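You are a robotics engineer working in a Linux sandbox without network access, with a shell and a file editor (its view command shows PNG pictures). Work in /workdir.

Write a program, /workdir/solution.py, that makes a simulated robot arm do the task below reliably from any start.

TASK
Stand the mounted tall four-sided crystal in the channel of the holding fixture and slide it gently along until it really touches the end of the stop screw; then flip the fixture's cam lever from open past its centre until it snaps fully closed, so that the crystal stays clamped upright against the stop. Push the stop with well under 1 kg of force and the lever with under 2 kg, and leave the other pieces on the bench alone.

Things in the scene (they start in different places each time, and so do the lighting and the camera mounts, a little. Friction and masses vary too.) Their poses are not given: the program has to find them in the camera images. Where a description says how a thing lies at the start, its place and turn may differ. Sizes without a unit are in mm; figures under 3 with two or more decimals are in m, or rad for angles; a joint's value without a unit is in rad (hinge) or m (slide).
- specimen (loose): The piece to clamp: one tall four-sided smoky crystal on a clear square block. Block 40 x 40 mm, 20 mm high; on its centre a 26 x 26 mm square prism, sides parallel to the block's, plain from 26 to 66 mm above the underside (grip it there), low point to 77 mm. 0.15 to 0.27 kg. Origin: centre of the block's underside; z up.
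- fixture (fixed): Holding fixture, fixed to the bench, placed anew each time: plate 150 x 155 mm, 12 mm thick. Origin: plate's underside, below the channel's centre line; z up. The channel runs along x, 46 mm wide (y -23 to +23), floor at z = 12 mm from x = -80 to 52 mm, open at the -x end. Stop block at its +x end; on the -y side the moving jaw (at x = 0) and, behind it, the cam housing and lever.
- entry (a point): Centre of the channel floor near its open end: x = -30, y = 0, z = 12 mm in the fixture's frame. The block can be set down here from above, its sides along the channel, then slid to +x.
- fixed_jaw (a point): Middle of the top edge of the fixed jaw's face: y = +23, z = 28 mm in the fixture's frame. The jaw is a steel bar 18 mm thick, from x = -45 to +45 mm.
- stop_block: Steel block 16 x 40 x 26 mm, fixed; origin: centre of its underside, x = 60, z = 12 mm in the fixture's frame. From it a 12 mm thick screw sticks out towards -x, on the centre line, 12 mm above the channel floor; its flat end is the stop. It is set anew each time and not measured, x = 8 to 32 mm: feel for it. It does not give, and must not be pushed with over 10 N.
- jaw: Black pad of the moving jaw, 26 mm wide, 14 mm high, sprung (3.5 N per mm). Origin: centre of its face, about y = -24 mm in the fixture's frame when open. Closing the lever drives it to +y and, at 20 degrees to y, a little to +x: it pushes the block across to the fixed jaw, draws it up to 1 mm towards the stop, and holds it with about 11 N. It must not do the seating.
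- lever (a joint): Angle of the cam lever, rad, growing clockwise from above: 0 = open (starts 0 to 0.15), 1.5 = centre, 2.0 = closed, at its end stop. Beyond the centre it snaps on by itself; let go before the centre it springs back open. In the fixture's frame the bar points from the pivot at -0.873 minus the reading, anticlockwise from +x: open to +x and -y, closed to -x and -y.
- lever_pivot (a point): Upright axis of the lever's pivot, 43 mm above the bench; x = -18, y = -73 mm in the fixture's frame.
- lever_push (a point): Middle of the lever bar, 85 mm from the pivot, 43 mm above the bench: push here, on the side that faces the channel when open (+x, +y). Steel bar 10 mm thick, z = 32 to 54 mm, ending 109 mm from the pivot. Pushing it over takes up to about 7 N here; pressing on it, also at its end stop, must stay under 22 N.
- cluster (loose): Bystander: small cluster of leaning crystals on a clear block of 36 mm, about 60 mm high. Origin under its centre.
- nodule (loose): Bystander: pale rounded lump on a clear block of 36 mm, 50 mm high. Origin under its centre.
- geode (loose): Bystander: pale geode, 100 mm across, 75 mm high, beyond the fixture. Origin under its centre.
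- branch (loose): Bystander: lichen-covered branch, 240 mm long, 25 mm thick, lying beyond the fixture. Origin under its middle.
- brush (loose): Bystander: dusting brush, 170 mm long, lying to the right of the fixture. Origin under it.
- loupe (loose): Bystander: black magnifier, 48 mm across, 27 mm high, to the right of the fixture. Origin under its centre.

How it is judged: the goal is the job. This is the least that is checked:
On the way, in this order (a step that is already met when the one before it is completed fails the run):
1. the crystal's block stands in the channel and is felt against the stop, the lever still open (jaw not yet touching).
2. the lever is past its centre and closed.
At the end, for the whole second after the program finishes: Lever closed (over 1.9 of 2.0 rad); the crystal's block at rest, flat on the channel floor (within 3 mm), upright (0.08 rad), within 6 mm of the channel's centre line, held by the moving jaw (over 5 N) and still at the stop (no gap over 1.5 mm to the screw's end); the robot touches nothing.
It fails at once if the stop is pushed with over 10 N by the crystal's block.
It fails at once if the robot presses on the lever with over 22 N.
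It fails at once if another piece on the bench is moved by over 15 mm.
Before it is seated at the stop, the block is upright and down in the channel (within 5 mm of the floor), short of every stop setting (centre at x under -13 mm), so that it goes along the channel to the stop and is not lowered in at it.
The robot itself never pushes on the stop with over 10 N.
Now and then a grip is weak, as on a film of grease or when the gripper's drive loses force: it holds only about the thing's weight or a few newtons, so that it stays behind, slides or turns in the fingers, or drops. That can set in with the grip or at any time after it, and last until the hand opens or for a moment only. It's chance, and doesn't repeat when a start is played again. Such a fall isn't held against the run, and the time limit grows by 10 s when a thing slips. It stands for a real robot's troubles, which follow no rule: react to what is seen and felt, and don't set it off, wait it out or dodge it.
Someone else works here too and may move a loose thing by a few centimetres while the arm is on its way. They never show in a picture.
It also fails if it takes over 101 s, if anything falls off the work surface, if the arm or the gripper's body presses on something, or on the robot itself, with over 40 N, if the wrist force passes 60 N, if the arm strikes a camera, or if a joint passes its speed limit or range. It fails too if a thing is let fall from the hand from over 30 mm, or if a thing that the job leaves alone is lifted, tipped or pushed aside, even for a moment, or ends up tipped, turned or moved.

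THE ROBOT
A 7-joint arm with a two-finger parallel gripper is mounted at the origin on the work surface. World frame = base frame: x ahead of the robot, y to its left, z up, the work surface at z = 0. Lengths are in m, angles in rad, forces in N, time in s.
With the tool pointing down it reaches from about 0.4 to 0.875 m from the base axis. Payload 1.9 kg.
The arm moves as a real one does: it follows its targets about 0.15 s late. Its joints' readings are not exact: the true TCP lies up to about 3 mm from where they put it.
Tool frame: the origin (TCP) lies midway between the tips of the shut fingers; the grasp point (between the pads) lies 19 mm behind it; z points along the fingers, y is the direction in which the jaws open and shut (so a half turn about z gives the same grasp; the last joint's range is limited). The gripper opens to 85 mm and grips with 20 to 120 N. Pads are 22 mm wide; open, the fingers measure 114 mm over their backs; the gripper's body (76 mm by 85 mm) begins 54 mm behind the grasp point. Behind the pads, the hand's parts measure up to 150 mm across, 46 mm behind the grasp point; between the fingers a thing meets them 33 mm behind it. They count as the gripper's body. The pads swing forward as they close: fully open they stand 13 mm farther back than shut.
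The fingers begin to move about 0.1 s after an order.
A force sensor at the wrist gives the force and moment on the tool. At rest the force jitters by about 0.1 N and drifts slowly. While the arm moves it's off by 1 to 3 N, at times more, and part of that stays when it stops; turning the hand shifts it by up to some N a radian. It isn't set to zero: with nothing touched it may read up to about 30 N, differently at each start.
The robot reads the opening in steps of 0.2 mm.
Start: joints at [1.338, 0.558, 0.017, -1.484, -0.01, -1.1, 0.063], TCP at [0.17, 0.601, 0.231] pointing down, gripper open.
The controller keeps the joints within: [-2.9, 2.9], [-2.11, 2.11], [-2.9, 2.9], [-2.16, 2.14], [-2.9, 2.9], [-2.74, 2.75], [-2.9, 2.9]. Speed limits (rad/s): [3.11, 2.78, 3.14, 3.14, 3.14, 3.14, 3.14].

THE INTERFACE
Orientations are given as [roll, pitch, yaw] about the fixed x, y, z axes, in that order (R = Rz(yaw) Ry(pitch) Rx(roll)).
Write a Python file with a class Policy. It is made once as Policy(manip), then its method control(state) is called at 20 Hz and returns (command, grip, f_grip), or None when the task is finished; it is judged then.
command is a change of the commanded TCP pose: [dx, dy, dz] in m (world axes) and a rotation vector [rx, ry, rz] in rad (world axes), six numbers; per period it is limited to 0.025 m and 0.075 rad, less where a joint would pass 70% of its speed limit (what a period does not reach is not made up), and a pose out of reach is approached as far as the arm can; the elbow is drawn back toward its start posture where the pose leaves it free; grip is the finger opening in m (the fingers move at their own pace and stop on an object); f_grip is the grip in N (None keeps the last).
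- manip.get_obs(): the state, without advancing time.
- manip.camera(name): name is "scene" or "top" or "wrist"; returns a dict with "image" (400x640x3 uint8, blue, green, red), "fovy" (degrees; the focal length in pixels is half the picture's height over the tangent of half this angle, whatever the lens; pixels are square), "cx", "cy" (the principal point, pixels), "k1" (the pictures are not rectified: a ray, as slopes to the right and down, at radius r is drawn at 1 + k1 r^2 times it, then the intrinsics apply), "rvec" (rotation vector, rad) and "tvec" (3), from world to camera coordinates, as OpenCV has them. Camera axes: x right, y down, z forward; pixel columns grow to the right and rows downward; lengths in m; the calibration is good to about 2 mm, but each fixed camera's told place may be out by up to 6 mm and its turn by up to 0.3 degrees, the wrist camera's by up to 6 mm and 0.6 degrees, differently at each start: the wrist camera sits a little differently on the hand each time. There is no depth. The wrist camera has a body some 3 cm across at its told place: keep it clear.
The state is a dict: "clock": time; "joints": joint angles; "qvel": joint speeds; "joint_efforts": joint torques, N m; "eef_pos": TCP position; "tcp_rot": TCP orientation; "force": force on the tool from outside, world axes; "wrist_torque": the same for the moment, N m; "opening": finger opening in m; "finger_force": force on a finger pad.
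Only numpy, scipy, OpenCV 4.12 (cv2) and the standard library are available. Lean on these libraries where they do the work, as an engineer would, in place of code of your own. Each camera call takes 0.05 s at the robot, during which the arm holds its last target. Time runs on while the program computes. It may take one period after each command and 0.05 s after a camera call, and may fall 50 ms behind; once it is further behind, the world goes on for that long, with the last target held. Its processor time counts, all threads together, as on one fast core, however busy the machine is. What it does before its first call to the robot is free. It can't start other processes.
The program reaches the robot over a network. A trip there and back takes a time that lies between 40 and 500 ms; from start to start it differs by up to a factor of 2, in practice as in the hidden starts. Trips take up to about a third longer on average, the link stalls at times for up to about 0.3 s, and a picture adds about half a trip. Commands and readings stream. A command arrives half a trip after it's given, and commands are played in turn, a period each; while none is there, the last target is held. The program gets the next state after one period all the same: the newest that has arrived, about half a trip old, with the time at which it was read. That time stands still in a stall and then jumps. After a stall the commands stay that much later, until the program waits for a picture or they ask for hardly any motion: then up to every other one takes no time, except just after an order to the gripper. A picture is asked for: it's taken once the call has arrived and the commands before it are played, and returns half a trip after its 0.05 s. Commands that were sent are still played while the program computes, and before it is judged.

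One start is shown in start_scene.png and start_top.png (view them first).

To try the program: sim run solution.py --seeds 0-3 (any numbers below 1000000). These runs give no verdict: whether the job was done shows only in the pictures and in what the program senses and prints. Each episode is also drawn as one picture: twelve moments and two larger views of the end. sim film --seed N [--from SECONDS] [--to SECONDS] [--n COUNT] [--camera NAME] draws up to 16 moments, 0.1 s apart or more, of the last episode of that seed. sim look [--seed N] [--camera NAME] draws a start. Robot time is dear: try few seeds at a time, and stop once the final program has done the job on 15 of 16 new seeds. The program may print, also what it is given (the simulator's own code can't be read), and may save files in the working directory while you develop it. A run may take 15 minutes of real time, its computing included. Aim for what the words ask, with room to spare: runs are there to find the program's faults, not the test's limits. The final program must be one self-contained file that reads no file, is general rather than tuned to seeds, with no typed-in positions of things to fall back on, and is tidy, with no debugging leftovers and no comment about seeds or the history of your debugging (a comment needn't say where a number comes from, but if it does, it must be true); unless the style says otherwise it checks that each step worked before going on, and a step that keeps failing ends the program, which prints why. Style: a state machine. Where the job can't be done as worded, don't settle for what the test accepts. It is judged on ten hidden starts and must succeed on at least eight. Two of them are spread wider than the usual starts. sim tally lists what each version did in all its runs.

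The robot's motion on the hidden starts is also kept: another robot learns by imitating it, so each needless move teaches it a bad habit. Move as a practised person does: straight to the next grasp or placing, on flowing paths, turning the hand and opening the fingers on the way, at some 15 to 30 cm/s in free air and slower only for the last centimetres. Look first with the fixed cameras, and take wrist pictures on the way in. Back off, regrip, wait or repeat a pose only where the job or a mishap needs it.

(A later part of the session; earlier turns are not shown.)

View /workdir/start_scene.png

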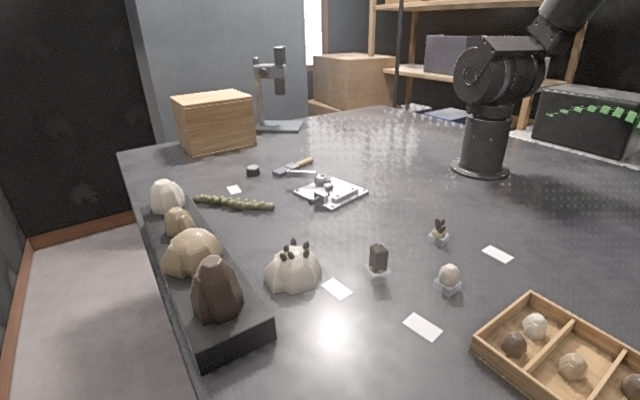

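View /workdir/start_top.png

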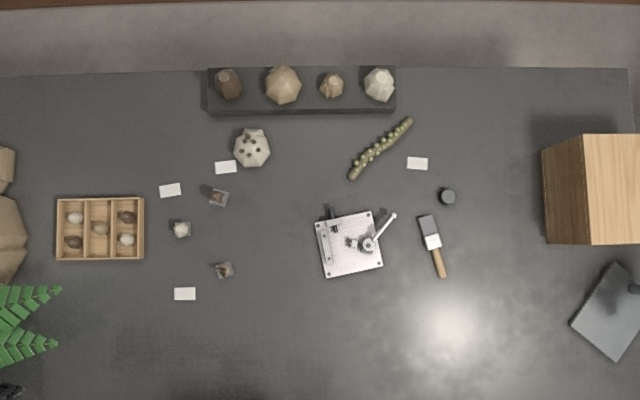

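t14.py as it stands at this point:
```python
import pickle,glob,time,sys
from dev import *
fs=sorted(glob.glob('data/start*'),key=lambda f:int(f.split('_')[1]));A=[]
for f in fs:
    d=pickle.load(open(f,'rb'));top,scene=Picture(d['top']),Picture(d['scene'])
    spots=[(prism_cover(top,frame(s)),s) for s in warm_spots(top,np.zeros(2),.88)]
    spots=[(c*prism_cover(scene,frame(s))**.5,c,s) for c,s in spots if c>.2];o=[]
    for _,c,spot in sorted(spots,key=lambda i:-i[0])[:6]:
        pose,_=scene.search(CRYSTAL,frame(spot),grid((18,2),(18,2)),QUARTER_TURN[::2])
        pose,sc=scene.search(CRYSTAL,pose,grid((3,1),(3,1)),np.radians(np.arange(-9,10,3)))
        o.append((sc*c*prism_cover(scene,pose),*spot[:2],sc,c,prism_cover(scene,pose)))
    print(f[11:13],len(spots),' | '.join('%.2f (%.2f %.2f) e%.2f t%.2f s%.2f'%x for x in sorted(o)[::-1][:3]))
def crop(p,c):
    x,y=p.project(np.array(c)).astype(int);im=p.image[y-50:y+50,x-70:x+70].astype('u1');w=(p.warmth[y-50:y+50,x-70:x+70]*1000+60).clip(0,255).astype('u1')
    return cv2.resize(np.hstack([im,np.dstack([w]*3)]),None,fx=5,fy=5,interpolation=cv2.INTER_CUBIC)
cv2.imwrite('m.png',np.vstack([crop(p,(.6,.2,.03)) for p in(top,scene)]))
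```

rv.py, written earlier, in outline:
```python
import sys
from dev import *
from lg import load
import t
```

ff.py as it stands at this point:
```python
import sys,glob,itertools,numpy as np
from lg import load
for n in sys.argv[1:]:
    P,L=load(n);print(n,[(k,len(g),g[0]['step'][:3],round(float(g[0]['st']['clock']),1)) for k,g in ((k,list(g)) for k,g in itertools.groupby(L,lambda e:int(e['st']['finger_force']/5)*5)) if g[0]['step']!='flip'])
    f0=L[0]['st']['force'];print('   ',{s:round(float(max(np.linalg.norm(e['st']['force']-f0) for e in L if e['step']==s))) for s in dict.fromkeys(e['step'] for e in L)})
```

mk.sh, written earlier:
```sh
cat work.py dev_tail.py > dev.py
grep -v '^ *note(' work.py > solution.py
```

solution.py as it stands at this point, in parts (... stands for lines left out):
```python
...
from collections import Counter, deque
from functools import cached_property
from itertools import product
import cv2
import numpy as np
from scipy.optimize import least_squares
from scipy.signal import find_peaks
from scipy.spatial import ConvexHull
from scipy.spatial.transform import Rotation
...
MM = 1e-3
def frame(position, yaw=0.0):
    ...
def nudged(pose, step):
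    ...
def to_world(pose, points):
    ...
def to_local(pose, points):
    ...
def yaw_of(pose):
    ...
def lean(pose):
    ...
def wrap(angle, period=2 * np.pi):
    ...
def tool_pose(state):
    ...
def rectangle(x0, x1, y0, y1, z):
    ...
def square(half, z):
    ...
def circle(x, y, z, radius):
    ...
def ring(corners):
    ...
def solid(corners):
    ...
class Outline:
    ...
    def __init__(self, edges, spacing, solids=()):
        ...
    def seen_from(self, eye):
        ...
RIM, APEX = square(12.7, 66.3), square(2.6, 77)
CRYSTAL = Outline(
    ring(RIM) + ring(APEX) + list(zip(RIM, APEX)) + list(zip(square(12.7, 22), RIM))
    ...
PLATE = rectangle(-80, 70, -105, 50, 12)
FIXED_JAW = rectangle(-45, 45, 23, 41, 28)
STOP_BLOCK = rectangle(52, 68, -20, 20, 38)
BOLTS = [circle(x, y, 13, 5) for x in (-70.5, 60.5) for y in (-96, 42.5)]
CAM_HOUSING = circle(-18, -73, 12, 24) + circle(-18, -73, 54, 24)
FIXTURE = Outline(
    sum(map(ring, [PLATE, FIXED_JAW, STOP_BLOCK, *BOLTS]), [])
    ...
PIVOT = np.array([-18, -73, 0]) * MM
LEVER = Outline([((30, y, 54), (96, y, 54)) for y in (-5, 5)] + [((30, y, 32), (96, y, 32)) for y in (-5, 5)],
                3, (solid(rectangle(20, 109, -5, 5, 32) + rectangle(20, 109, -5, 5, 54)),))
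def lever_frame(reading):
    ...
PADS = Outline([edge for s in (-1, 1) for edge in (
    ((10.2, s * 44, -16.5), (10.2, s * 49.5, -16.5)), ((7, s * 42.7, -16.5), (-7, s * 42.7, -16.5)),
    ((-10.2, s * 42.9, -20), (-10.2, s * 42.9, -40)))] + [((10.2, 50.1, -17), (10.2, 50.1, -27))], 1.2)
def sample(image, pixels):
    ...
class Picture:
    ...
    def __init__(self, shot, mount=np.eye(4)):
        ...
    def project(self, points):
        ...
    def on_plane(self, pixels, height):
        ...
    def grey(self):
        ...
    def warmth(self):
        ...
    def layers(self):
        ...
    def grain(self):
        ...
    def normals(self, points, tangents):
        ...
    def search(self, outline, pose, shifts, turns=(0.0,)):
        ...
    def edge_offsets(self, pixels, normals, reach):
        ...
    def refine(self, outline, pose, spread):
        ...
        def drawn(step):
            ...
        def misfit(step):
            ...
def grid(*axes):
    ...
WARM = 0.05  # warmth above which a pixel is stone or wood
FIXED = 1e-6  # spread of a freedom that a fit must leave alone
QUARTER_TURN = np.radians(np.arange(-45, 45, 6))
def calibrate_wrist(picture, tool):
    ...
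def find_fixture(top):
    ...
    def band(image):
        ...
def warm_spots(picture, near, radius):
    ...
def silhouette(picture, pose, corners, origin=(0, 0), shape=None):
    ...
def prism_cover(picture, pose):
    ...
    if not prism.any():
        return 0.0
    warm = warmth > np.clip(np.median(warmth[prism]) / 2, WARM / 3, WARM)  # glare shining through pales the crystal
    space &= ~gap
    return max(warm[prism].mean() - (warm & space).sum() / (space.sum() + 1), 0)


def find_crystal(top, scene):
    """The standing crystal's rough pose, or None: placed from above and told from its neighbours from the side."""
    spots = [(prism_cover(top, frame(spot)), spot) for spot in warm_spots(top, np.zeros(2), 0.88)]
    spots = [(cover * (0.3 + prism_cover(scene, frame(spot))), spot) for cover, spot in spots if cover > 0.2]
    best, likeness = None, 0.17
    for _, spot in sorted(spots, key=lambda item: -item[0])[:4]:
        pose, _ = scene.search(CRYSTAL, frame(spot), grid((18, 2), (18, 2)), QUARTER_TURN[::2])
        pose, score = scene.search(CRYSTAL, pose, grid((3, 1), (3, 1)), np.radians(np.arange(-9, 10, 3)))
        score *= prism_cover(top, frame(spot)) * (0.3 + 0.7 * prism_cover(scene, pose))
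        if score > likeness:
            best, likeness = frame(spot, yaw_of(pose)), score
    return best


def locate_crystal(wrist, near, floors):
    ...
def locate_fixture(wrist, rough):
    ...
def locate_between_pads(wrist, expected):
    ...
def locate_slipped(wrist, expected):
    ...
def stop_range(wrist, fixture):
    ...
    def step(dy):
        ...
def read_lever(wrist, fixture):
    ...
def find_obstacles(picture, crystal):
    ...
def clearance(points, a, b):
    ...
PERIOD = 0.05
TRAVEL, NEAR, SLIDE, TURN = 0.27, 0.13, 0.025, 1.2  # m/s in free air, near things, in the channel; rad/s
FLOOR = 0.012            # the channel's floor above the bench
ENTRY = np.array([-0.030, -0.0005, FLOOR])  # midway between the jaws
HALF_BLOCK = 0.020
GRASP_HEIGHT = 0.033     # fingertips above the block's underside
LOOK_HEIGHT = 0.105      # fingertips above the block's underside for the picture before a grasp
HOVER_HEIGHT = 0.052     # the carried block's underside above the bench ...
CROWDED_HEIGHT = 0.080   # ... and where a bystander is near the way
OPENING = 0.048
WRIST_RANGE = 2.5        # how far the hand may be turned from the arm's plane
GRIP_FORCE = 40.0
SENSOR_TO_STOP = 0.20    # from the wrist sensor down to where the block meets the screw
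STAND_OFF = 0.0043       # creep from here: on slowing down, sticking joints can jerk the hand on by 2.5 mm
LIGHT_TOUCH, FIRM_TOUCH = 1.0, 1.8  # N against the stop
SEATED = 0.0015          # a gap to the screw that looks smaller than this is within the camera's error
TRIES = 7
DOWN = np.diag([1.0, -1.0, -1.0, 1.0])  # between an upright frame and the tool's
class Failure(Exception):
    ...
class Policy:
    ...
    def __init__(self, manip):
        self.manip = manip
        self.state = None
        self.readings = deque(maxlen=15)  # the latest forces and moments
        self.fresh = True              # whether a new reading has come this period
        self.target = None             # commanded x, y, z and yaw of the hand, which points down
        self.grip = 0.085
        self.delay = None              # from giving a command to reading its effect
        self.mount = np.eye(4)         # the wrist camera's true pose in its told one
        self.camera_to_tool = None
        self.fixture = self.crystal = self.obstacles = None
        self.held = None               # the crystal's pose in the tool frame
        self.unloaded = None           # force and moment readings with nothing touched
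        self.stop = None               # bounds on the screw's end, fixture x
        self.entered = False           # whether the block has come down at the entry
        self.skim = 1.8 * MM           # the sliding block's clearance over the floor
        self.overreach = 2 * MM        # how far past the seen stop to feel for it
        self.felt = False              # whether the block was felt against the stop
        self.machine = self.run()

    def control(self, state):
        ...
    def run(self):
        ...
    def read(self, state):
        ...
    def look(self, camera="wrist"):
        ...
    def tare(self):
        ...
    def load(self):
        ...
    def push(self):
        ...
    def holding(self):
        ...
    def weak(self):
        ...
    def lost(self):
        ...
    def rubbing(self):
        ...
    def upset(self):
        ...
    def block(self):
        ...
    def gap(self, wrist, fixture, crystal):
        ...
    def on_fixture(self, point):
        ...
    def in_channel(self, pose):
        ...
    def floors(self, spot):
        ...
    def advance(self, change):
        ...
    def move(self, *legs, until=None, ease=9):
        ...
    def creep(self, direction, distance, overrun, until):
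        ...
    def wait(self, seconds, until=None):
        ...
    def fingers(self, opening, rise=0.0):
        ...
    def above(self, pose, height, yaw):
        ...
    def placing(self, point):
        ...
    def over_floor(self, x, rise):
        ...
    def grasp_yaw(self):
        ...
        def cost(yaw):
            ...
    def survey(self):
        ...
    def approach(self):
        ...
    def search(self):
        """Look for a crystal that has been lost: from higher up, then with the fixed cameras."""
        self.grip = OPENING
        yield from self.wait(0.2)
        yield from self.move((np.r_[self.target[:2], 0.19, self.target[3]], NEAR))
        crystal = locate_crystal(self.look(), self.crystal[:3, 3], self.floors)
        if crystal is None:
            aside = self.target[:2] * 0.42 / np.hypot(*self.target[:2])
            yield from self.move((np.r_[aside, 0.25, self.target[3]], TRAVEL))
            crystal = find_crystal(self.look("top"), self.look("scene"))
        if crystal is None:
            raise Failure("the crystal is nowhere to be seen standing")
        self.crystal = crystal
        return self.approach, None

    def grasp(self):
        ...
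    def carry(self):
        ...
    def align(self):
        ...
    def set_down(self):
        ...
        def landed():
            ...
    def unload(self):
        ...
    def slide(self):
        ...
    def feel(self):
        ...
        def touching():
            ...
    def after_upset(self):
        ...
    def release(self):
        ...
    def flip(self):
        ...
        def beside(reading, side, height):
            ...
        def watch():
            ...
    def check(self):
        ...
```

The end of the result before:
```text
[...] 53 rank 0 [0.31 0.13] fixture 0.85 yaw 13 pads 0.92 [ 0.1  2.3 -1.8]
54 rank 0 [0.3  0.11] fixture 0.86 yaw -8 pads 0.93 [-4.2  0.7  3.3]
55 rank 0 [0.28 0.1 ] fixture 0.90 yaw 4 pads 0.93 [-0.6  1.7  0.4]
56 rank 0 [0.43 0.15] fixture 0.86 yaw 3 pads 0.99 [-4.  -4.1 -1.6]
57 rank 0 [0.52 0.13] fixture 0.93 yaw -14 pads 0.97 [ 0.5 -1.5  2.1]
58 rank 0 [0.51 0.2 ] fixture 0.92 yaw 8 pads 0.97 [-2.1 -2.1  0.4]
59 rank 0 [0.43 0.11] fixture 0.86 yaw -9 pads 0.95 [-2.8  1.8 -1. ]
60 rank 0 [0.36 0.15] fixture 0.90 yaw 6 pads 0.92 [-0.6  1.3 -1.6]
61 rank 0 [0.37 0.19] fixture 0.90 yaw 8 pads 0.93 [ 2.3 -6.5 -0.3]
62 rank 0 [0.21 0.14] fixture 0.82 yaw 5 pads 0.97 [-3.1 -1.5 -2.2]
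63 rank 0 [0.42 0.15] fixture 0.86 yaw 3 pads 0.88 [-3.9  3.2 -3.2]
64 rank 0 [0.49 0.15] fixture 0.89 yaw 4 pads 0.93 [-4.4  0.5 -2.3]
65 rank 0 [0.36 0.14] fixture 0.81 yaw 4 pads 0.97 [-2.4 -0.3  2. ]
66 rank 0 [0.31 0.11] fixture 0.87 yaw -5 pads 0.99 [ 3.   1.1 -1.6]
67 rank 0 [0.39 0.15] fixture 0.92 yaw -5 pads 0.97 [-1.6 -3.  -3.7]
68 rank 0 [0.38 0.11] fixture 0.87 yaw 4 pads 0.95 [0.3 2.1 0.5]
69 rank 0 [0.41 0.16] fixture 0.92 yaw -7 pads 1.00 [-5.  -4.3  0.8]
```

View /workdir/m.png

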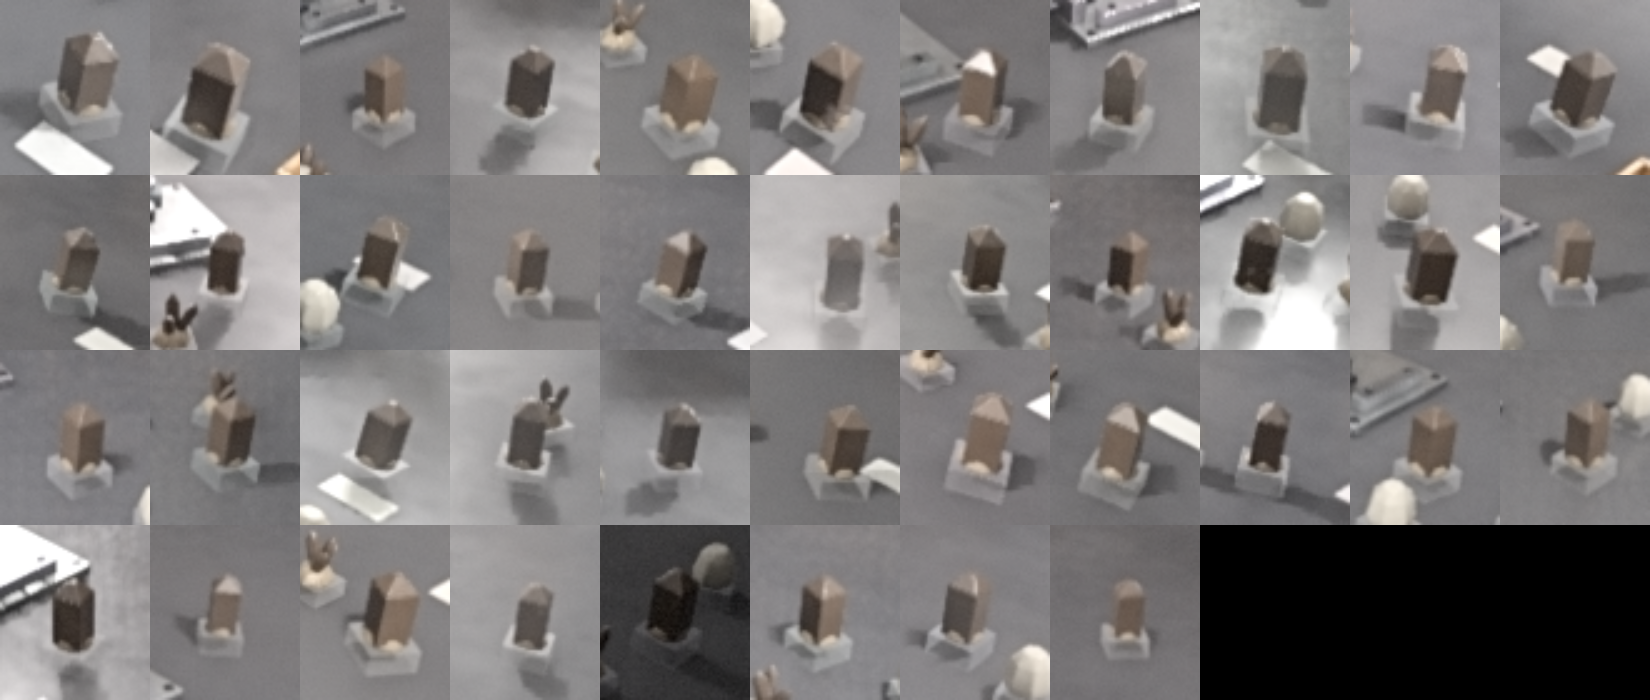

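```bash
cd /workdir; python3 t14.py | grep -E "^(62|55|48|58|61)"; cat > t16.py <<'E'
import dev,glob
from rv import *
for f in sorted(glob.glob('data/run_*')):
    n=f[9:-4]
    for w,e,e2 in frames(n):
        if e['step']=='approach':
            o=[];dev.note=lambda *a:o.append(a);c=locate_crystal(w,e['q'][:3],lambda s:[0.])
            print(n,c is not None,' '.join('%.2f/%.2f'%x[2:] for x in o))
        break
d=pickle.load(open(glob.glob('data/start_62*')[0],'rb'));cv2.imwrite('m.png',np.hstack([d['top']['image'],d['scene']['image'],d['wrist']['image']]))
E
python3 t16.py
```

View /workdir/m.png

```text
48 20 0.27 (0.54 0.25) e0.37 t0.97 s0.77 | 0.10 (0.49 0.29) e0.21 t0.84 s0.59 | 0.07 (0.77 0.12) e0.27 t0.59 s0.41
55 22 0.27 (0.47 0.17) e0.33 t0.97 s0.85 | 0.09 (0.57 0.15) e0.14 t0.90 s0.68 | 0.08 (0.55 0.31) e0.16 t0.84 s0.59
58 21 0.50 (0.50 0.31) e0.54 t0.96 s0.97 | 0.17 (0.56 0.20) e0.30 t0.91 s0.63 | 0.13 (0.46 0.20) e0.23 t0.90 s0.62
61 24 0.36 (0.56 0.17) e0.41 t0.97 s0.91 | 0.16 (0.46 0.14) e0.27 t0.99 s0.59 | 0.12 (0.51 0.29) e0.25 t0.77 s0.65
62 21 0.17 (0.65 0.14) e0.30 t0.97 s0.60 | 0.13 (0.45 0.16) e0.17 t0.97 s0.77 | 0.08 (0.51 0.31) e0.17 t0.82 s0.60
461_-58 True 0.86/0.86
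472_52 True 0.86/0.81
474_-15 True 0.79/0.79
489_-57 True 0.82/0.81
495_-3 True 0.85/0.85
504_-127 True 0.85/0.83
520_-1 True 0.86/0.86
522_-8 True 0.85/0.83
525_-81 True 0.88/0.88
526_-127 True 0.83/0.83
538_-135 True 0.86/0.86
542_22 True 0.75/0.74
546_-165 True 0.88/0.88
551_-4 True 0.76/0.75
558_31 True 0.77/0.74
563_-129 True 0.81/0.79
577_-71 True 0.47/0.00 0.77/0.63 0.44/0.00
586_100 True 0.81/0.81
602_-77 True 0.91/0.91
605_-97 True 0.83/0.82
615_-161 True 0.87/0.87
620_-86 True 0.88/0.88
628_-6 True 0.85/0.85
631_4 True 0.91/0.91
638_30 True 0.76/0.76
649_-20 True 0.73/0.73
650_7 True 0.79/0.79
```

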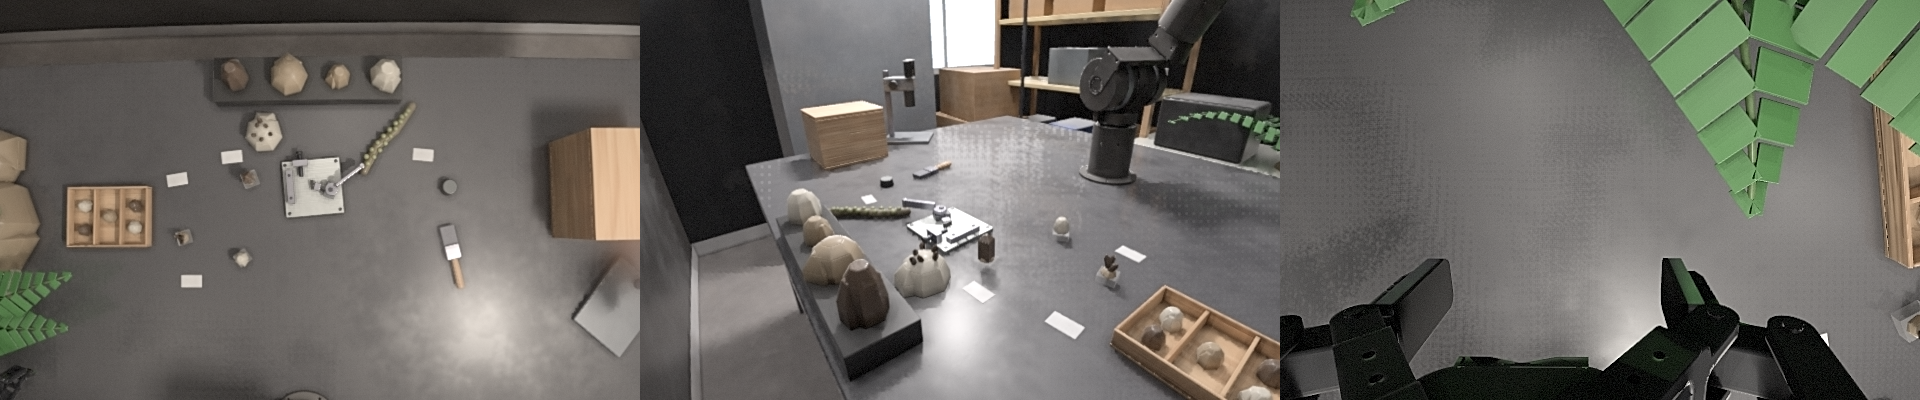

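```bash
cd /workdir; python3 - <<'E'
s=open('work.py').read()
s=s.replace("def find_crystal(top, scene):","def find_crystal(top, scene, ruled_out=()):")
s=s.replace('''    spots = [(prism_cover(top, frame(spot)), spot) for spot in warm_spots(top, np.zeros(2), 0.88)]
''','''    spots = [(prism_cover(top, frame(spot)), spot) for spot in warm_spots(top, np.zeros(2), 0.88)
             if all(np.hypot(*(spot - other)[:2]) > 0.02 for other in ruled_out)]
''')
s=s.replace("best, likeness = None, 0.17","best, likeness = None, 0.12")
s=s.replace('''            crystal = find_crystal(self.look("top"), self.look("scene"))
''','''            self.ruled_out.append(self.crystal[:3, 3])
            crystal = find_crystal(self.look("top"), self.look("scene"), self.ruled_out)
''')
s=s.replace('''        self.held = None  ''','''        self.ruled_out = []            # places where the wrist camera found no crystal
        self.held = None  ''')
open('work.py','w').write(s)
E
sh mk.sh; awk 'length>120{print FILENAME": "FNR": "length}' solution.py; python3 - <<'E'
import pickle,glob,numpy as np,solution as S
d=pickle.load(open(glob.glob('/workdir/data/start_58*')[0],'rb'));t,s=S.Picture(d['top']),S.Picture(d['scene'])
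c=S.find_crystal(t,s);print(c[:2,3],S.find_crystal(t,s,[c[:3,3]])[:2,3])
E
sed -n '/^# -* the job/,/def grasp(/p' solution.py
```

```bash
cd /workdir; sim run solution.py --seeds 109 | grep -v drawn; sim run solution.py --seeds 300-303 | grep -v drawn
```

```text
[0.50214696 0.31449099] [0.56338896 0.20215726]
# ---------------------------------------------------------------- the job

PERIOD = 0.05
TRAVEL, NEAR, SLIDE, TURN = 0.27, 0.13, 0.025, 1.2  # m/s in free air, near things, in the channel; rad/s
FLOOR = 0.012            # the channel's floor above the bench
ENTRY = np.array([-0.030, -0.0005, FLOOR])  # midway between the jaws
HALF_BLOCK = 0.020
GRASP_HEIGHT = 0.033     # fingertips above the block's underside
LOOK_HEIGHT = 0.105      # fingertips above the block's underside for the picture before a grasp
HOVER_HEIGHT = 0.052     # the carried block's underside above the bench ...
CROWDED_HEIGHT = 0.080   # ... and where a bystander is near the way
OPENING = 0.048
WRIST_RANGE = 2.5        # how far the hand may be turned from the arm's plane
GRIP_FORCE = 40.0
SENSOR_TO_STOP = 0.20    # from the wrist sensor down to where the block meets the screw
STAND_OFF = 0.0043       # creep from here: on slowing down, sticking joints can jerk the hand on by 2.5 mm
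LIGHT_TOUCH, FIRM_TOUCH = 1.0, 1.8  # N against the stop
SEATED = 0.0015          # a gap to the screw that looks smaller than this is within the camera's error
TRIES = 7
DOWN = np.diag([1.0, -1.0, -1.0, 1.0])  # between an upright frame and the tool's


class Failure(Exception):
    """The job cannot go on."""


class Policy:
    """State machine. A state is a generator of motion commands; it returns the next state and any trouble met."""

    def __init__(self, manip):
        self.manip = manip
        self.state = None
        self.readings = deque(maxlen=15)  # the latest forces and moments
        self.fresh = True              # whether a new reading has come this period
        self.target = None             # commanded x, y, z and yaw of the hand, which points down
        self.grip = 0.085
        self.delay = None              # from giving a command to reading its effect
        self.mount = np.eye(4)         # the wrist camera's true pose in its told one
        self.camera_to_tool = None
        self.fixture = self.crystal = self.obstacles = None
        self.ruled_out = []            # places where the wrist camera found no crystal
        self.held = None               # the crystal's pose in the tool frame
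        self.unloaded = None           # force and moment readings with nothing touched
        self.stop = None               # bounds on the screw's end, fixture x
        self.entered = False           # whether the block has come down at the entry
        self.skim = 1.8 * MM           # the sliding block's clearance over the floor
        self.overreach = 2 * MM        # how far past the seen stop to feel for it
        self.felt = False              # whether the block was felt against the stop
        self.machine = self.run()

    def control(self, state):
        self.read(state)
        command = next(self.machine, None)
        return None if command is None else (command, self.grip, GRIP_FORCE)

    def run(self):
        step, visits, trouble = self.survey, Counter(), None
        try:
            while step:
                visits[step] += 1
                if visits[step] > TRIES:
                    raise Failure(f"'{step.__name__}' was tried {TRIES} times; last trouble: {trouble}")
                step, problem = yield from step()
                if problem:
                    trouble = problem
                    print(f"{self.state['clock']:.1f} s: {problem}")
            print("Done: the crystal is clamped against the stop.")
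        except Failure as failure:
            print(f"Stopped: {failure}.")

    # ------------------------------------------------------------ sensing

    def read(self, state):
        self.fresh = self.state is None or state["clock"] > self.state["clock"]
        if self.fresh:
            self.state = state
            self.readings.append(np.r_[state["force"], state["wrist_torque"]])

    def look(self, camera="wrist"):
        shot = self.manip.camera(camera)
        self.readings.clear()
        self.state = None
        self.read(self.manip.get_obs())
        return Picture(shot, self.mount) if camera == "wrist" else Picture(shot)

    def tare(self):
        self.unloaded = np.median(self.readings, axis=0)

    def load(self):
        return np.mean(list(self.readings)[-2:], axis=0) - self.unloaded

    def push(self):
        """Force of the block along the channel, taken from the moment, which is the quieter reading."""
        return self.load()[3:] @ self.fixture[:3, 1] / SENSOR_TO_STOP

    def holding(self):
        return 0.0235 < self.state["opening"] < 0.029

    def weak(self):
        return self.state["finger_force"] < 0.7 * GRIP_FORCE

    def lost(self):
        """Whether the fingers are empty; as long as they are not, keeps track of the crystal's place."""
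        if self.holding():
            spot = self.state["eef_pos"]
            self.crystal = frame((*spot[:2], self.floors(spot).max()), self.state["tcp_rot"][2])
        return self.state["opening"] < 0.02

    def rubbing(self):
        """Whether more bears up on the block than friction on the stop can account for."""
        return self.load()[2] > 3 + max(self.push(), 0)

    def upset(self):
        return self.rubbing() or self.weak() or self.lost()

    def block(self):
        """Where the held block's underside is, in the fixture's frame."""
        return to_local(self.fixture, (tool_pose(self.state) @ self.held)[:3, 3])

    def gap(self, wrist, fixture, crystal):
        """The least gap there can be between the block and the screw, seen in one picture if possible."""
        near, far = stop_range(wrist, fixture)
        if far - near > 1.5 * MM or not self.stop[0] - 2 * MM < near < self.stop[1] + 2 * MM:
            near = self.stop[0]
        elif np.ptp(self.stop) > 1.5 * MM:
            self.stop = near, far
        return near - HALF_BLOCK - to_local(fixture, crystal[:3, 3])[0]

    def on_fixture(self, point):
        x, y, _ = to_local(self.fixture, point)
        return -0.09 < x < 0.08 and -0.115 < y < 0.06

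    def in_channel(self, pose):
        x, y, z = to_local(self.fixture, pose[:3, 3])
        askew = wrap(yaw_of(pose) - yaw_of(self.fixture), np.pi / 2)
        return -0.06 < x < 0.016 and abs(y) < 0.006 and abs(z - FLOOR) < 0.004 and abs(askew) < 0.2

    def floors(self, spot):
        return self.fixture[2, 3] + np.array((FLOOR, 0.028) if self.on_fixture(spot) else (0.0,))

    # ------------------------------------------------------------ moving

    def advance(self, change):
        self.target = self.target + change
        return np.r_[change[:3], 0, 0, change[3]]

    def move(self, *legs, until=None, ease=9):
        """Flow through legs of (x, y, z and yaw; speed), with corners and ends rounded over `ease` periods.
        Returns whether `until` cut it short."""
        path = [self.target]
        for goal, speed in legs:
            way = goal - path[-1]
            periods = int(max(np.linalg.norm(way[:3]) / speed, abs(way[3]) / TURN) / PERIOD) + 1
            path += list(np.linspace(path[-1], goal, periods + 1)[1:])
        window = np.hanning(ease + 2)[1:-1]
        for change in np.transpose([np.convolve(axis, window / window.sum()) for axis in np.diff(path, axis=0).T]):
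            if until and until():
                return True
            yield self.advance(change)
        return False

    def creep(self, direction, distance, overrun, until):
        """Feel along a direction, so slowly that the hand runs on by only `overrun` before a touch is read.
        Returns whether `until` came true."""
        step = overrun / self.delay * PERIOD
        end = self.state["clock"] + 3 + 1.5 * distance / step * PERIOD
        while distance > 0 and self.state["clock"] < end:
            if until():
                return True
            lead = (self.target[:3] - self.state["eef_pos"]) @ direction
            size = step if self.fresh and lead < overrun + 1.5 * MM else 0.0  # no running ahead of a late link
            distance -= size
            yield self.advance(np.r_[direction, 0] * size)
        return (yield from self.wait(self.delay, until))

    def wait(self, seconds, until=None):
        end = self.state["clock"] + seconds
        while self.state["clock"] < end:
            if until and until():
                return True
            yield np.zeros(6)
        return False

    def fingers(self, opening, rise=0.0):
        """Order an opening and give the fingers the time to get there, raising the hand's target meanwhile."""
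        self.grip = opening
        for share in (0.5, 0.5, 0, 0, 0, 0):
            yield self.advance(np.array([0, 0, share * rise, 0]))

    def above(self, pose, height, yaw):
        return np.r_[pose[:3, 3] + (0, 0, height), yaw]

    def placing(self, point):
        """The hand's target that puts the held block at a point of the fixture, square to the channel."""
        tool = frame((0, 0, 0), yaw_of(self.fixture)) @ DOWN
        return np.r_[to_world(self.fixture, point) - to_world(tool, self.held[:3, 3]), yaw_of(self.fixture)]

    def over_floor(self, x, rise):
        return self.placing((x, ENTRY[1], FLOOR + rise))

    def grasp_yaw(self):
        """Of the ways to take the prism, one with room for the fingers and little turning."""
        work, centre = yaw_of(self.fixture), self.crystal[:3, 3]
        obstacles = np.r_[self.obstacles, to_world(self.fixture, np.array(CAM_HOUSING) * MM)]

        def cost(yaw):
            span = 0.04 * frame(centre, yaw)[:3, 1]
            cramped = max(0.022 - clearance(obstacles, centre - span, centre + span), 0)
            return 400 * cramped + abs(yaw - self.target[3]) + 1.3 * abs(yaw - work)

        yaws = work + wrap(yaw_of(self.crystal) - work, np.pi / 2) + np.array([-1, 0, 1]) * np.pi / 2
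        if self.in_channel(self.crystal):
            return yaws[1]
        return min(yaws[abs(yaws - np.arctan2(centre[1], centre[0])) < WRIST_RANGE], key=cost)

    # ------------------------------------------------------------ states

    def survey(self):
        """Find the fixture and the crystal with the fixed cameras, and calibrate the wrist camera."""
        top = self.look("top")
        start = self.state["clock"]
        scene, wrist = self.look("scene"), self.look()
        trip = ((self.state["clock"] - start) / 2 - PERIOD) / 1.5
        self.delay = np.clip(trip, 0.1, 0.6) + 0.23
        tool = tool_pose(self.state)
        self.target = np.r_[tool[:3, 3], yaw_of(tool)]
        mount = calibrate_wrist(wrist, tool)
        self.fixture, self.crystal = find_fixture(top), find_crystal(top, scene)
        for name, found in (("fingers", mount), ("fixture", self.fixture), ("crystal", self.crystal)):
            if found is None:
                yield from self.wait(0.2)
                return self.survey, f"cannot make out the {name}"
        self.mount = mount
        self.camera_to_tool = np.linalg.inv(wrist.camera @ mount) @ tool
        self.obstacles = find_obstacles(top, self.crystal)
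        return self.approach, None

    def approach(self):
        """Go over the crystal and take its exact pose from the wrist."""
        self.grip = OPENING
        goal = self.above(self.crystal, LOOK_HEIGHT, self.grasp_yaw())
        rise = [(np.r_[self.target[:2], goal[2], self.target[3]], NEAR)] if self.target[2] < goal[2] else []
        yield from self.move(*rise, (goal, TRAVEL))
        wrist = self.look()
        crystal = locate_crystal(wrist, self.crystal[:3, 3], self.floors)
        if crystal is None:
            return self.search, "the crystal is not standing where it was seen"
        self.crystal = crystal
        kept = np.hypot(*(self.obstacles - crystal[:3, 3])[:, :2].T) > 0.03
        self.obstacles = np.r_[self.obstacles[kept], find_obstacles(wrist, crystal)]
        return self.grasp, None

    def search(self):
        """Look for a crystal that has been lost: from higher up, then with the fixed cameras."""
        self.grip = OPENING
        yield from self.wait(0.2)
        yield from self.move((np.r_[self.target[:2], 0.19, self.target[3]], NEAR))
        crystal = locate_crystal(self.look(), self.crystal[:3, 3], self.floors)
        if crystal is None:
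            aside = self.target[:2] * 0.42 / np.hypot(*self.target[:2])
            yield from self.move((np.r_[aside, 0.25, self.target[3]], TRAVEL))
            self.ruled_out.append(self.crystal[:3, 3])
            crystal = find_crystal(self.look("top"), self.look("scene"), self.ruled_out)
        if crystal is None:
            raise Failure("the crystal is nowhere to be seen standing")
        self.crystal = crystal
        return self.approach, None

    def grasp(self):
```

```text
seed 109: ran (35.04 s, 0.62 s of it while the program computed)
  peaks (forces smoothed over 0.04 s; joint_speed as a share of its limit): {'wrist_N': 18.44, 'joint_speed': 0.14}
  printed:
    9.7 s: the crystal is not held firmly
    17.8 s: the block rubbed in the channel or the grip gave way
    Done: the crystal is clamped against the stop.
1 run
seed 300: ran (34.57 s, 0.62 s of it while the program computed)
  peaks (forces smoothed over 0.04 s; joint_speed as a share of its limit): {'wrist_N': 12.74, 'joint_speed': 0.18}; upsets: ['specimen was moved 15 mm at 4.3 s']
  printed:
    9.6 s: the crystal is not held firmly
    Done: the crystal is clamped against the stop.
seed 301: ran (30.57 s, 0.68 s of it while the program computed)
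  peaks (forces smoothed over 0.04 s; joint_speed as a share of its limit): {'wrist_N': 10.77, 'joint_speed': 0.29}; upsets: ['specimen was moved 23 mm at 3.1 s']
  printed:
    10.2 s: the crystal is not held firmly
    Done: the crystal is clamped against the stop.
seed 302: ran (36.19 s, 0.5 s of it while the program computed)
  peaks (forces smoothed over 0.04 s; joint_speed as a share of its limit): {'wrist_N': 11.37, 'joint_speed': 0.19}; upsets: ['specimen was moved 35 mm at 3.2 s']
  printed:
    18.4 s: the block rubbed in the channel or the grip gave way
    Done: the crystal is clamped against the stop.
seed 303: ran (34.19 s, 0.7 s of it while the program computed)
  peaks (forces smoothed over 0.04 s; joint_speed as a share of its limit): {'wrist_N': 18.46, 'joint_speed': 0.15}
  printed:
    10.1 s: the crystal is not held firmly
    Done: the crystal is clamped against the stop.
4 run
```

```bash
cd /workdir; for s in 300-301 303; do sim run dev.py --seeds $s | grep -v -E "STATE|\. fixture|carry \[|lever|sighted|candidate|drawn"; done; python3 ff.py $(ls -t data | head -3 | sed 's/run_//;s/.pkl//')
```

```text
seed 300: ran (27.89 s, 0.51 s of it while the program computed)
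  peaks (forces smoothed over 0.04 s; joint_speed as a share of its limit): {'wrist_N': 9.08, 'joint_speed': 0.18}; upsets: ['specimen was moved 15 mm at 4.2 s']
  printed:
      . delay 0.622
      . file 457_-94
      . moved [-10.25   -2.365   0.   ] -1.731
      . grip 0.026 42.154 [-0.389  0.    33.547] [-0.751  0.    33.547] 0.693
      . held [0.314 0.086 0.   ] 0.75
      . stop [26.5] 0.385
      . stop felt True [ 6.03  -0.259 13.061] 1.727 -0.177 [-1.398  0.234  1.287  0.065  0.339  0.003] 41.499
      . stop [25.8] 0.263
      . released [ 4.948 -0.26  12.   ] 0.537 0.615 0.252
      . stop [26.9] 0.167
      . final [ 5.977  3.329 12.   ] 0.323 0.88
    Done: the crystal is clamped against the stop.
seed 301: ran (33.27 s, 0.64 s of it while the program computed)
  peaks (forces smoothed over 0.04 s; joint_speed as a share of its limit): {'wrist_N': 17.16, 'joint_speed': 0.29}; upsets: ['specimen was moved 23 mm at 3.1 s']
  printed:
      . delay 0.447
      . file 546_-96
      . moved [19.467 23.619  0.   ] 0.062
      . grip 0.026 42.338 [ 1.729  0.    33.069] [ 0.655  0.    33.069] 0.586
      . held [-0.791  0.362  0.   ] 0.649
      . slipped [1.045 0.024 0.681] 1.823 0.729
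      . stop [9.4] 0.131
    10.2 s: the crystal is not held firmly
      . floor [-29.745  -0.271  12.687] [-0.187  0.043  2.125  0.071  0.048  0.001]
      . stop [9.4] 0.112
      . released [-31.2    -0.425  12.   ] -0.593 0.66 20.0
      . grip 0.026 42.007 [-0.809  0.    35.018] [-0.929  0.    35.018] 0.56
      . stop felt True [-11.337  -0.301  12.89 ] 1.938 -0.065 [-2.456  0.434  1.016  0.075  0.38   0.008] 42.081
      . stop [9.2] 0.258
      . released [-11.564  -0.208  12.   ] -0.943 0.644 0.164
      . stop [9.7] 0.215
      . final [-10.54    3.169  12.   ] -0.36 0.831
    Done: the crystal is clamped against the stop.
2 run
seed 303: ran (32.92 s, 0.63 s of it while the program computed)
  peaks (forces smoothed over 0.04 s; joint_speed as a share of its limit): {'wrist_N': 14.82, 'joint_speed': 0.15}
  printed:
      . delay 0.605
      . file 563_26
      . moved [-2.831  2.579  0.   ] -2.129
      . grip 0.026 41.029 [ 0.262 -0.    32.556] [-1.124  0.    32.556] 0.669
      . held [-1.09   0.367  0.   ] 0.536
      . slipped [ 1.221 -0.199  2.744] 0.635 0.74
      . stop [16.8] 0.611
    10.1 s: the crystal is not held firmly
      . floor [-29.571  -0.138  14.872] [-0.178  0.392  3.924  0.037  0.061 -0.003]
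      . stop [16.5] 0.585
      . released [-31.776  -0.26   12.   ] 0.342 0.646 27.676
      . grip 0.026 43.258 [-1.575 -0.    34.25 ] [-1.898  0.    34.25 ] 0.49
      . stop felt True [-5.224 -0.234 13.573] 1.73 -0.095 [-1.872 -0.102  0.245 -0.037  0.345 -0.003] 43.281
      . stop [16.3] 0.598
      . released [-5.045 -0.518 12.   ] 0.612 0.656 0.745
      . stop [16.7] 0.482
      . final [-3.681  3.528 12.   ] -0.219 0.783
    Done: the crystal is clamped against the stop.
1 run
563_26 [(0, 83, 'app', 0.0), (40, 10, 'car', 7.5), (35, 126, 'car', 8.1), (40, 12, 'set', 15.2), (0, 21, 'rel', 15.8), (40, 143, 'unl', 18.1), (5, 1, 'rel', 25.3), (0, 91, 'rel', 25.3)]
    {'approach': 3, 'grasp': 2, 'carry': 11, 'set_down': 2, 'release': 14, 'unload': 2, 'slide': 3, 'feel': 3, 'flip': 10, 'check': 2, '': 1}
546_-96 [(0, 101, 'app', 0.0), (40, 174, 'car', 7.3), (0, 23, 'rel', 16.6), (40, 152, 'unl', 18.6), (0, 93, 'rel', 26.2)]
    {'approach': 3, 'grasp': 2, 'carry': 4, 'set_down': 4, 'release': 18, 'unload': 3, 'slide': 3, 'feel': 3, 'flip': 10, 'check': 1, '': 0}
457_-94 [(0, 83, 'app', 0.0), (40, 244, 'car', 7.4), (0, 90, 'rel', 20.4)]
    {'approach': 3, 'grasp': 2, 'carry': 5, 'slide': 3, 'feel': 3, 'release': 5, 'flip': 9, 'check': 2, '': 1}
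```

```bash
cd /workdir; cat > t17.py <<'E'
import dev,glob,pickle,os
from rv import *
dev.note=lambda *a:0
D=[]
for f in sorted(glob.glob('data/run_*'),key=os.path.getmtime):
    n=f[9:-4];g=None
    for w,e,e2 in frames(n):
        if e['step']=='grasp' and e['grip']==0 or e2['step']=='carry' and e['step']=='grasp': g=w,e2
        elif e['step']=='carry' and e2['step'] in('slide','set_down','align') and g:
            P,L=load(n);ff=[x['st']['finger_force'] for x in L if x['step']=='carry' and x['st']['clock']<=e2['st']['clock'] and x['st']['finger_force']>5][-15:]
            pk=lambda w:(w.image.astype('u1'),w.focal,w.centre,w.k1,w.camera)
            D.append((n,pk(g[0]),pk(w),e2['c2t'],e['held'],min(ff)));break
pickle.dump(D,open('pairs.pkl','wb'));print(len(D))
E
python3 t17.py; cat > t18.py <<'E'
import dev,pickle
from dev import *
dev.note=lambda *a:0
def mk(im,f,c,k1,cam):
    w=Picture.__new__(Picture);w.image=im.astype('f4');w.focal=f;w.centre=c;w.k1=k1;w.camera=cam;w.eye=cam[:3,3];return w
D=[(n,mk(*a),mk(*b),c,h,f) for n,a,b,c,h,f in pickle.load(open('pairs.pkl','rb'))]
if __name__=='__main__':
  A=[]
  for n,a,b,c2t,h,f in D:
    o=[];ims=[]
    for w in(a,b):
        T=w.camera@c2t@h;p,s=locate_between_pads(w,T);o.append((to_local(T,p[:3,3])[0]*1e3,s))
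        c=w.project(to_world(T,[0,0,.04]))-[60,80];z=3.2
        im=cv2.warpAffine((255*(w.image/255)**.7).astype('u1'),np.array([[z,0,-c[0]*z],[0,z,-c[1]*z]]),(int(120*z),int(165*z)),flags=cv2.INTER_CUBIC)
        for q in (w.project(to_world(T,CRYSTAL.seen_from(to_local(T,w.eye))[0]))-c)*z: cv2.circle(im,tuple(q.round().astype(int)),1,(0,255,0),-1)
        cv2.putText(im,n+' %.2f'%o[-1][0],(5,20),0,.6,(0,255,255));ims.append(im)
    print(n,'%.2f'%(o[1][0]-o[0][0]),np.round(o,2).ravel(),round(f),to_local(a.camera@c2t@h,a.eye).round(3))
    if n in('563_26','546_-96','650_7','551_-4'):A.append(np.hstack(ims))
  cv2.imwrite('m.png',np.vstack([np.hstack(A[:2]),np.hstack(A[2:4])]))
E
python3 t18.py
```

View /workdir/m.png

```text
29
538_-135 0.17 [-0.21  0.64 -0.04  0.59] 49 [ 0.072 -0.02   0.181]
472_52 1.58 [-0.1   0.56  1.48  0.71] 37 [ 0.07  -0.026  0.178]
522_-8 -0.08 [-0.02  0.66 -0.1   0.65] 34 [ 0.066 -0.021  0.174]
461_-58 -0.31 [-0.04  0.62 -0.35  0.48] 34 [ 0.066 -0.022  0.182]
542_22 0.32 [-0.04  0.68  0.28  0.68] 59 [ 0.071 -0.023  0.178]
605_-97 0.21 [-0.    0.74  0.21  0.64] 59 [ 0.063 -0.02   0.181]
586_100 0.35 [-0.18  0.66  0.17  0.64] 59 [ 0.067 -0.023  0.194]
489_-57 -0.05 [-0.01  0.66 -0.07  0.57] 41 [ 0.068 -0.019  0.177]
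495_-3 -0.03 [-0.    0.7  -0.03  0.64] 39 [ 0.068 -0.02   0.174]
504_-127 0.26 [-0.09  0.66  0.17  0.6 ] 39 [ 0.071 -0.025  0.182]
520_-1 0.35 [-0.    0.59  0.35  0.72] 41 [ 0.073 -0.019  0.181]
602_-77 0.32 [-0.01  0.61  0.3   0.55] 40 [ 0.066 -0.021  0.175]
474_-15 -0.00 [-0.    0.53 -0.01  0.59] 40 [ 0.067 -0.027  0.175]
525_-81 0.22 [-0.06  0.68  0.17  0.63] 40 [ 0.064 -0.022  0.175]
615_-161 0.29 [-0.03  0.69  0.26  0.54] 41 [ 0.071 -0.022  0.176]
631_4 -0.26 [-0.    0.67 -0.27  0.59] 39 [ 0.07  -0.02   0.178]
577_-71 -0.15 [-0.03  0.64 -0.18  0.56] 41 [ 0.067 -0.018  0.177]
551_-4 0.70 [-0.05  0.56  0.65  0.71] 40 [ 0.072 -0.02   0.176]
649_-20 -0.29 [ 0.    0.66 -0.28  0.73] 39 [ 0.069 -0.02   0.173]
563_-129 -0.31 [ 0.    0.66 -0.31  0.6 ] 41 [ 0.065 -0.021  0.175]
628_-6 0.10 [-0.02  0.56  0.08  0.53] 39 [ 0.07  -0.021  0.18 ]
650_7 0.90 [0.02 0.6  0.92 0.57] 34 [ 0.066 -0.021  0.178]
620_-86 -0.62 [ 0.01  0.64 -0.61  0.45] 41 [ 0.07  -0.025  0.178]
558_31 -0.15 [ 0.01  0.71 -0.15  0.57] 39 [ 0.071 -0.022  0.177]
526_-127 0.00 [0.01 0.57 0.01 0.57] 42 [ 0.063 -0.026  0.181]
546_-165 0.28 [-0.    0.57  0.28  0.64] 43 [ 0.069 -0.017  0.181]
457_-94 0.31 [0.   0.69 0.31 0.75] 41 [ 0.07  -0.018  0.179]
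546_-96 -0.72 [-0.07  0.56 -0.79  0.65] 42 [ 0.068 -0.022  0.179]
563_26 -1.04 [-0.05  0.66 -1.09  0.54] 40 [ 0.066 -0.018  0.178]
```

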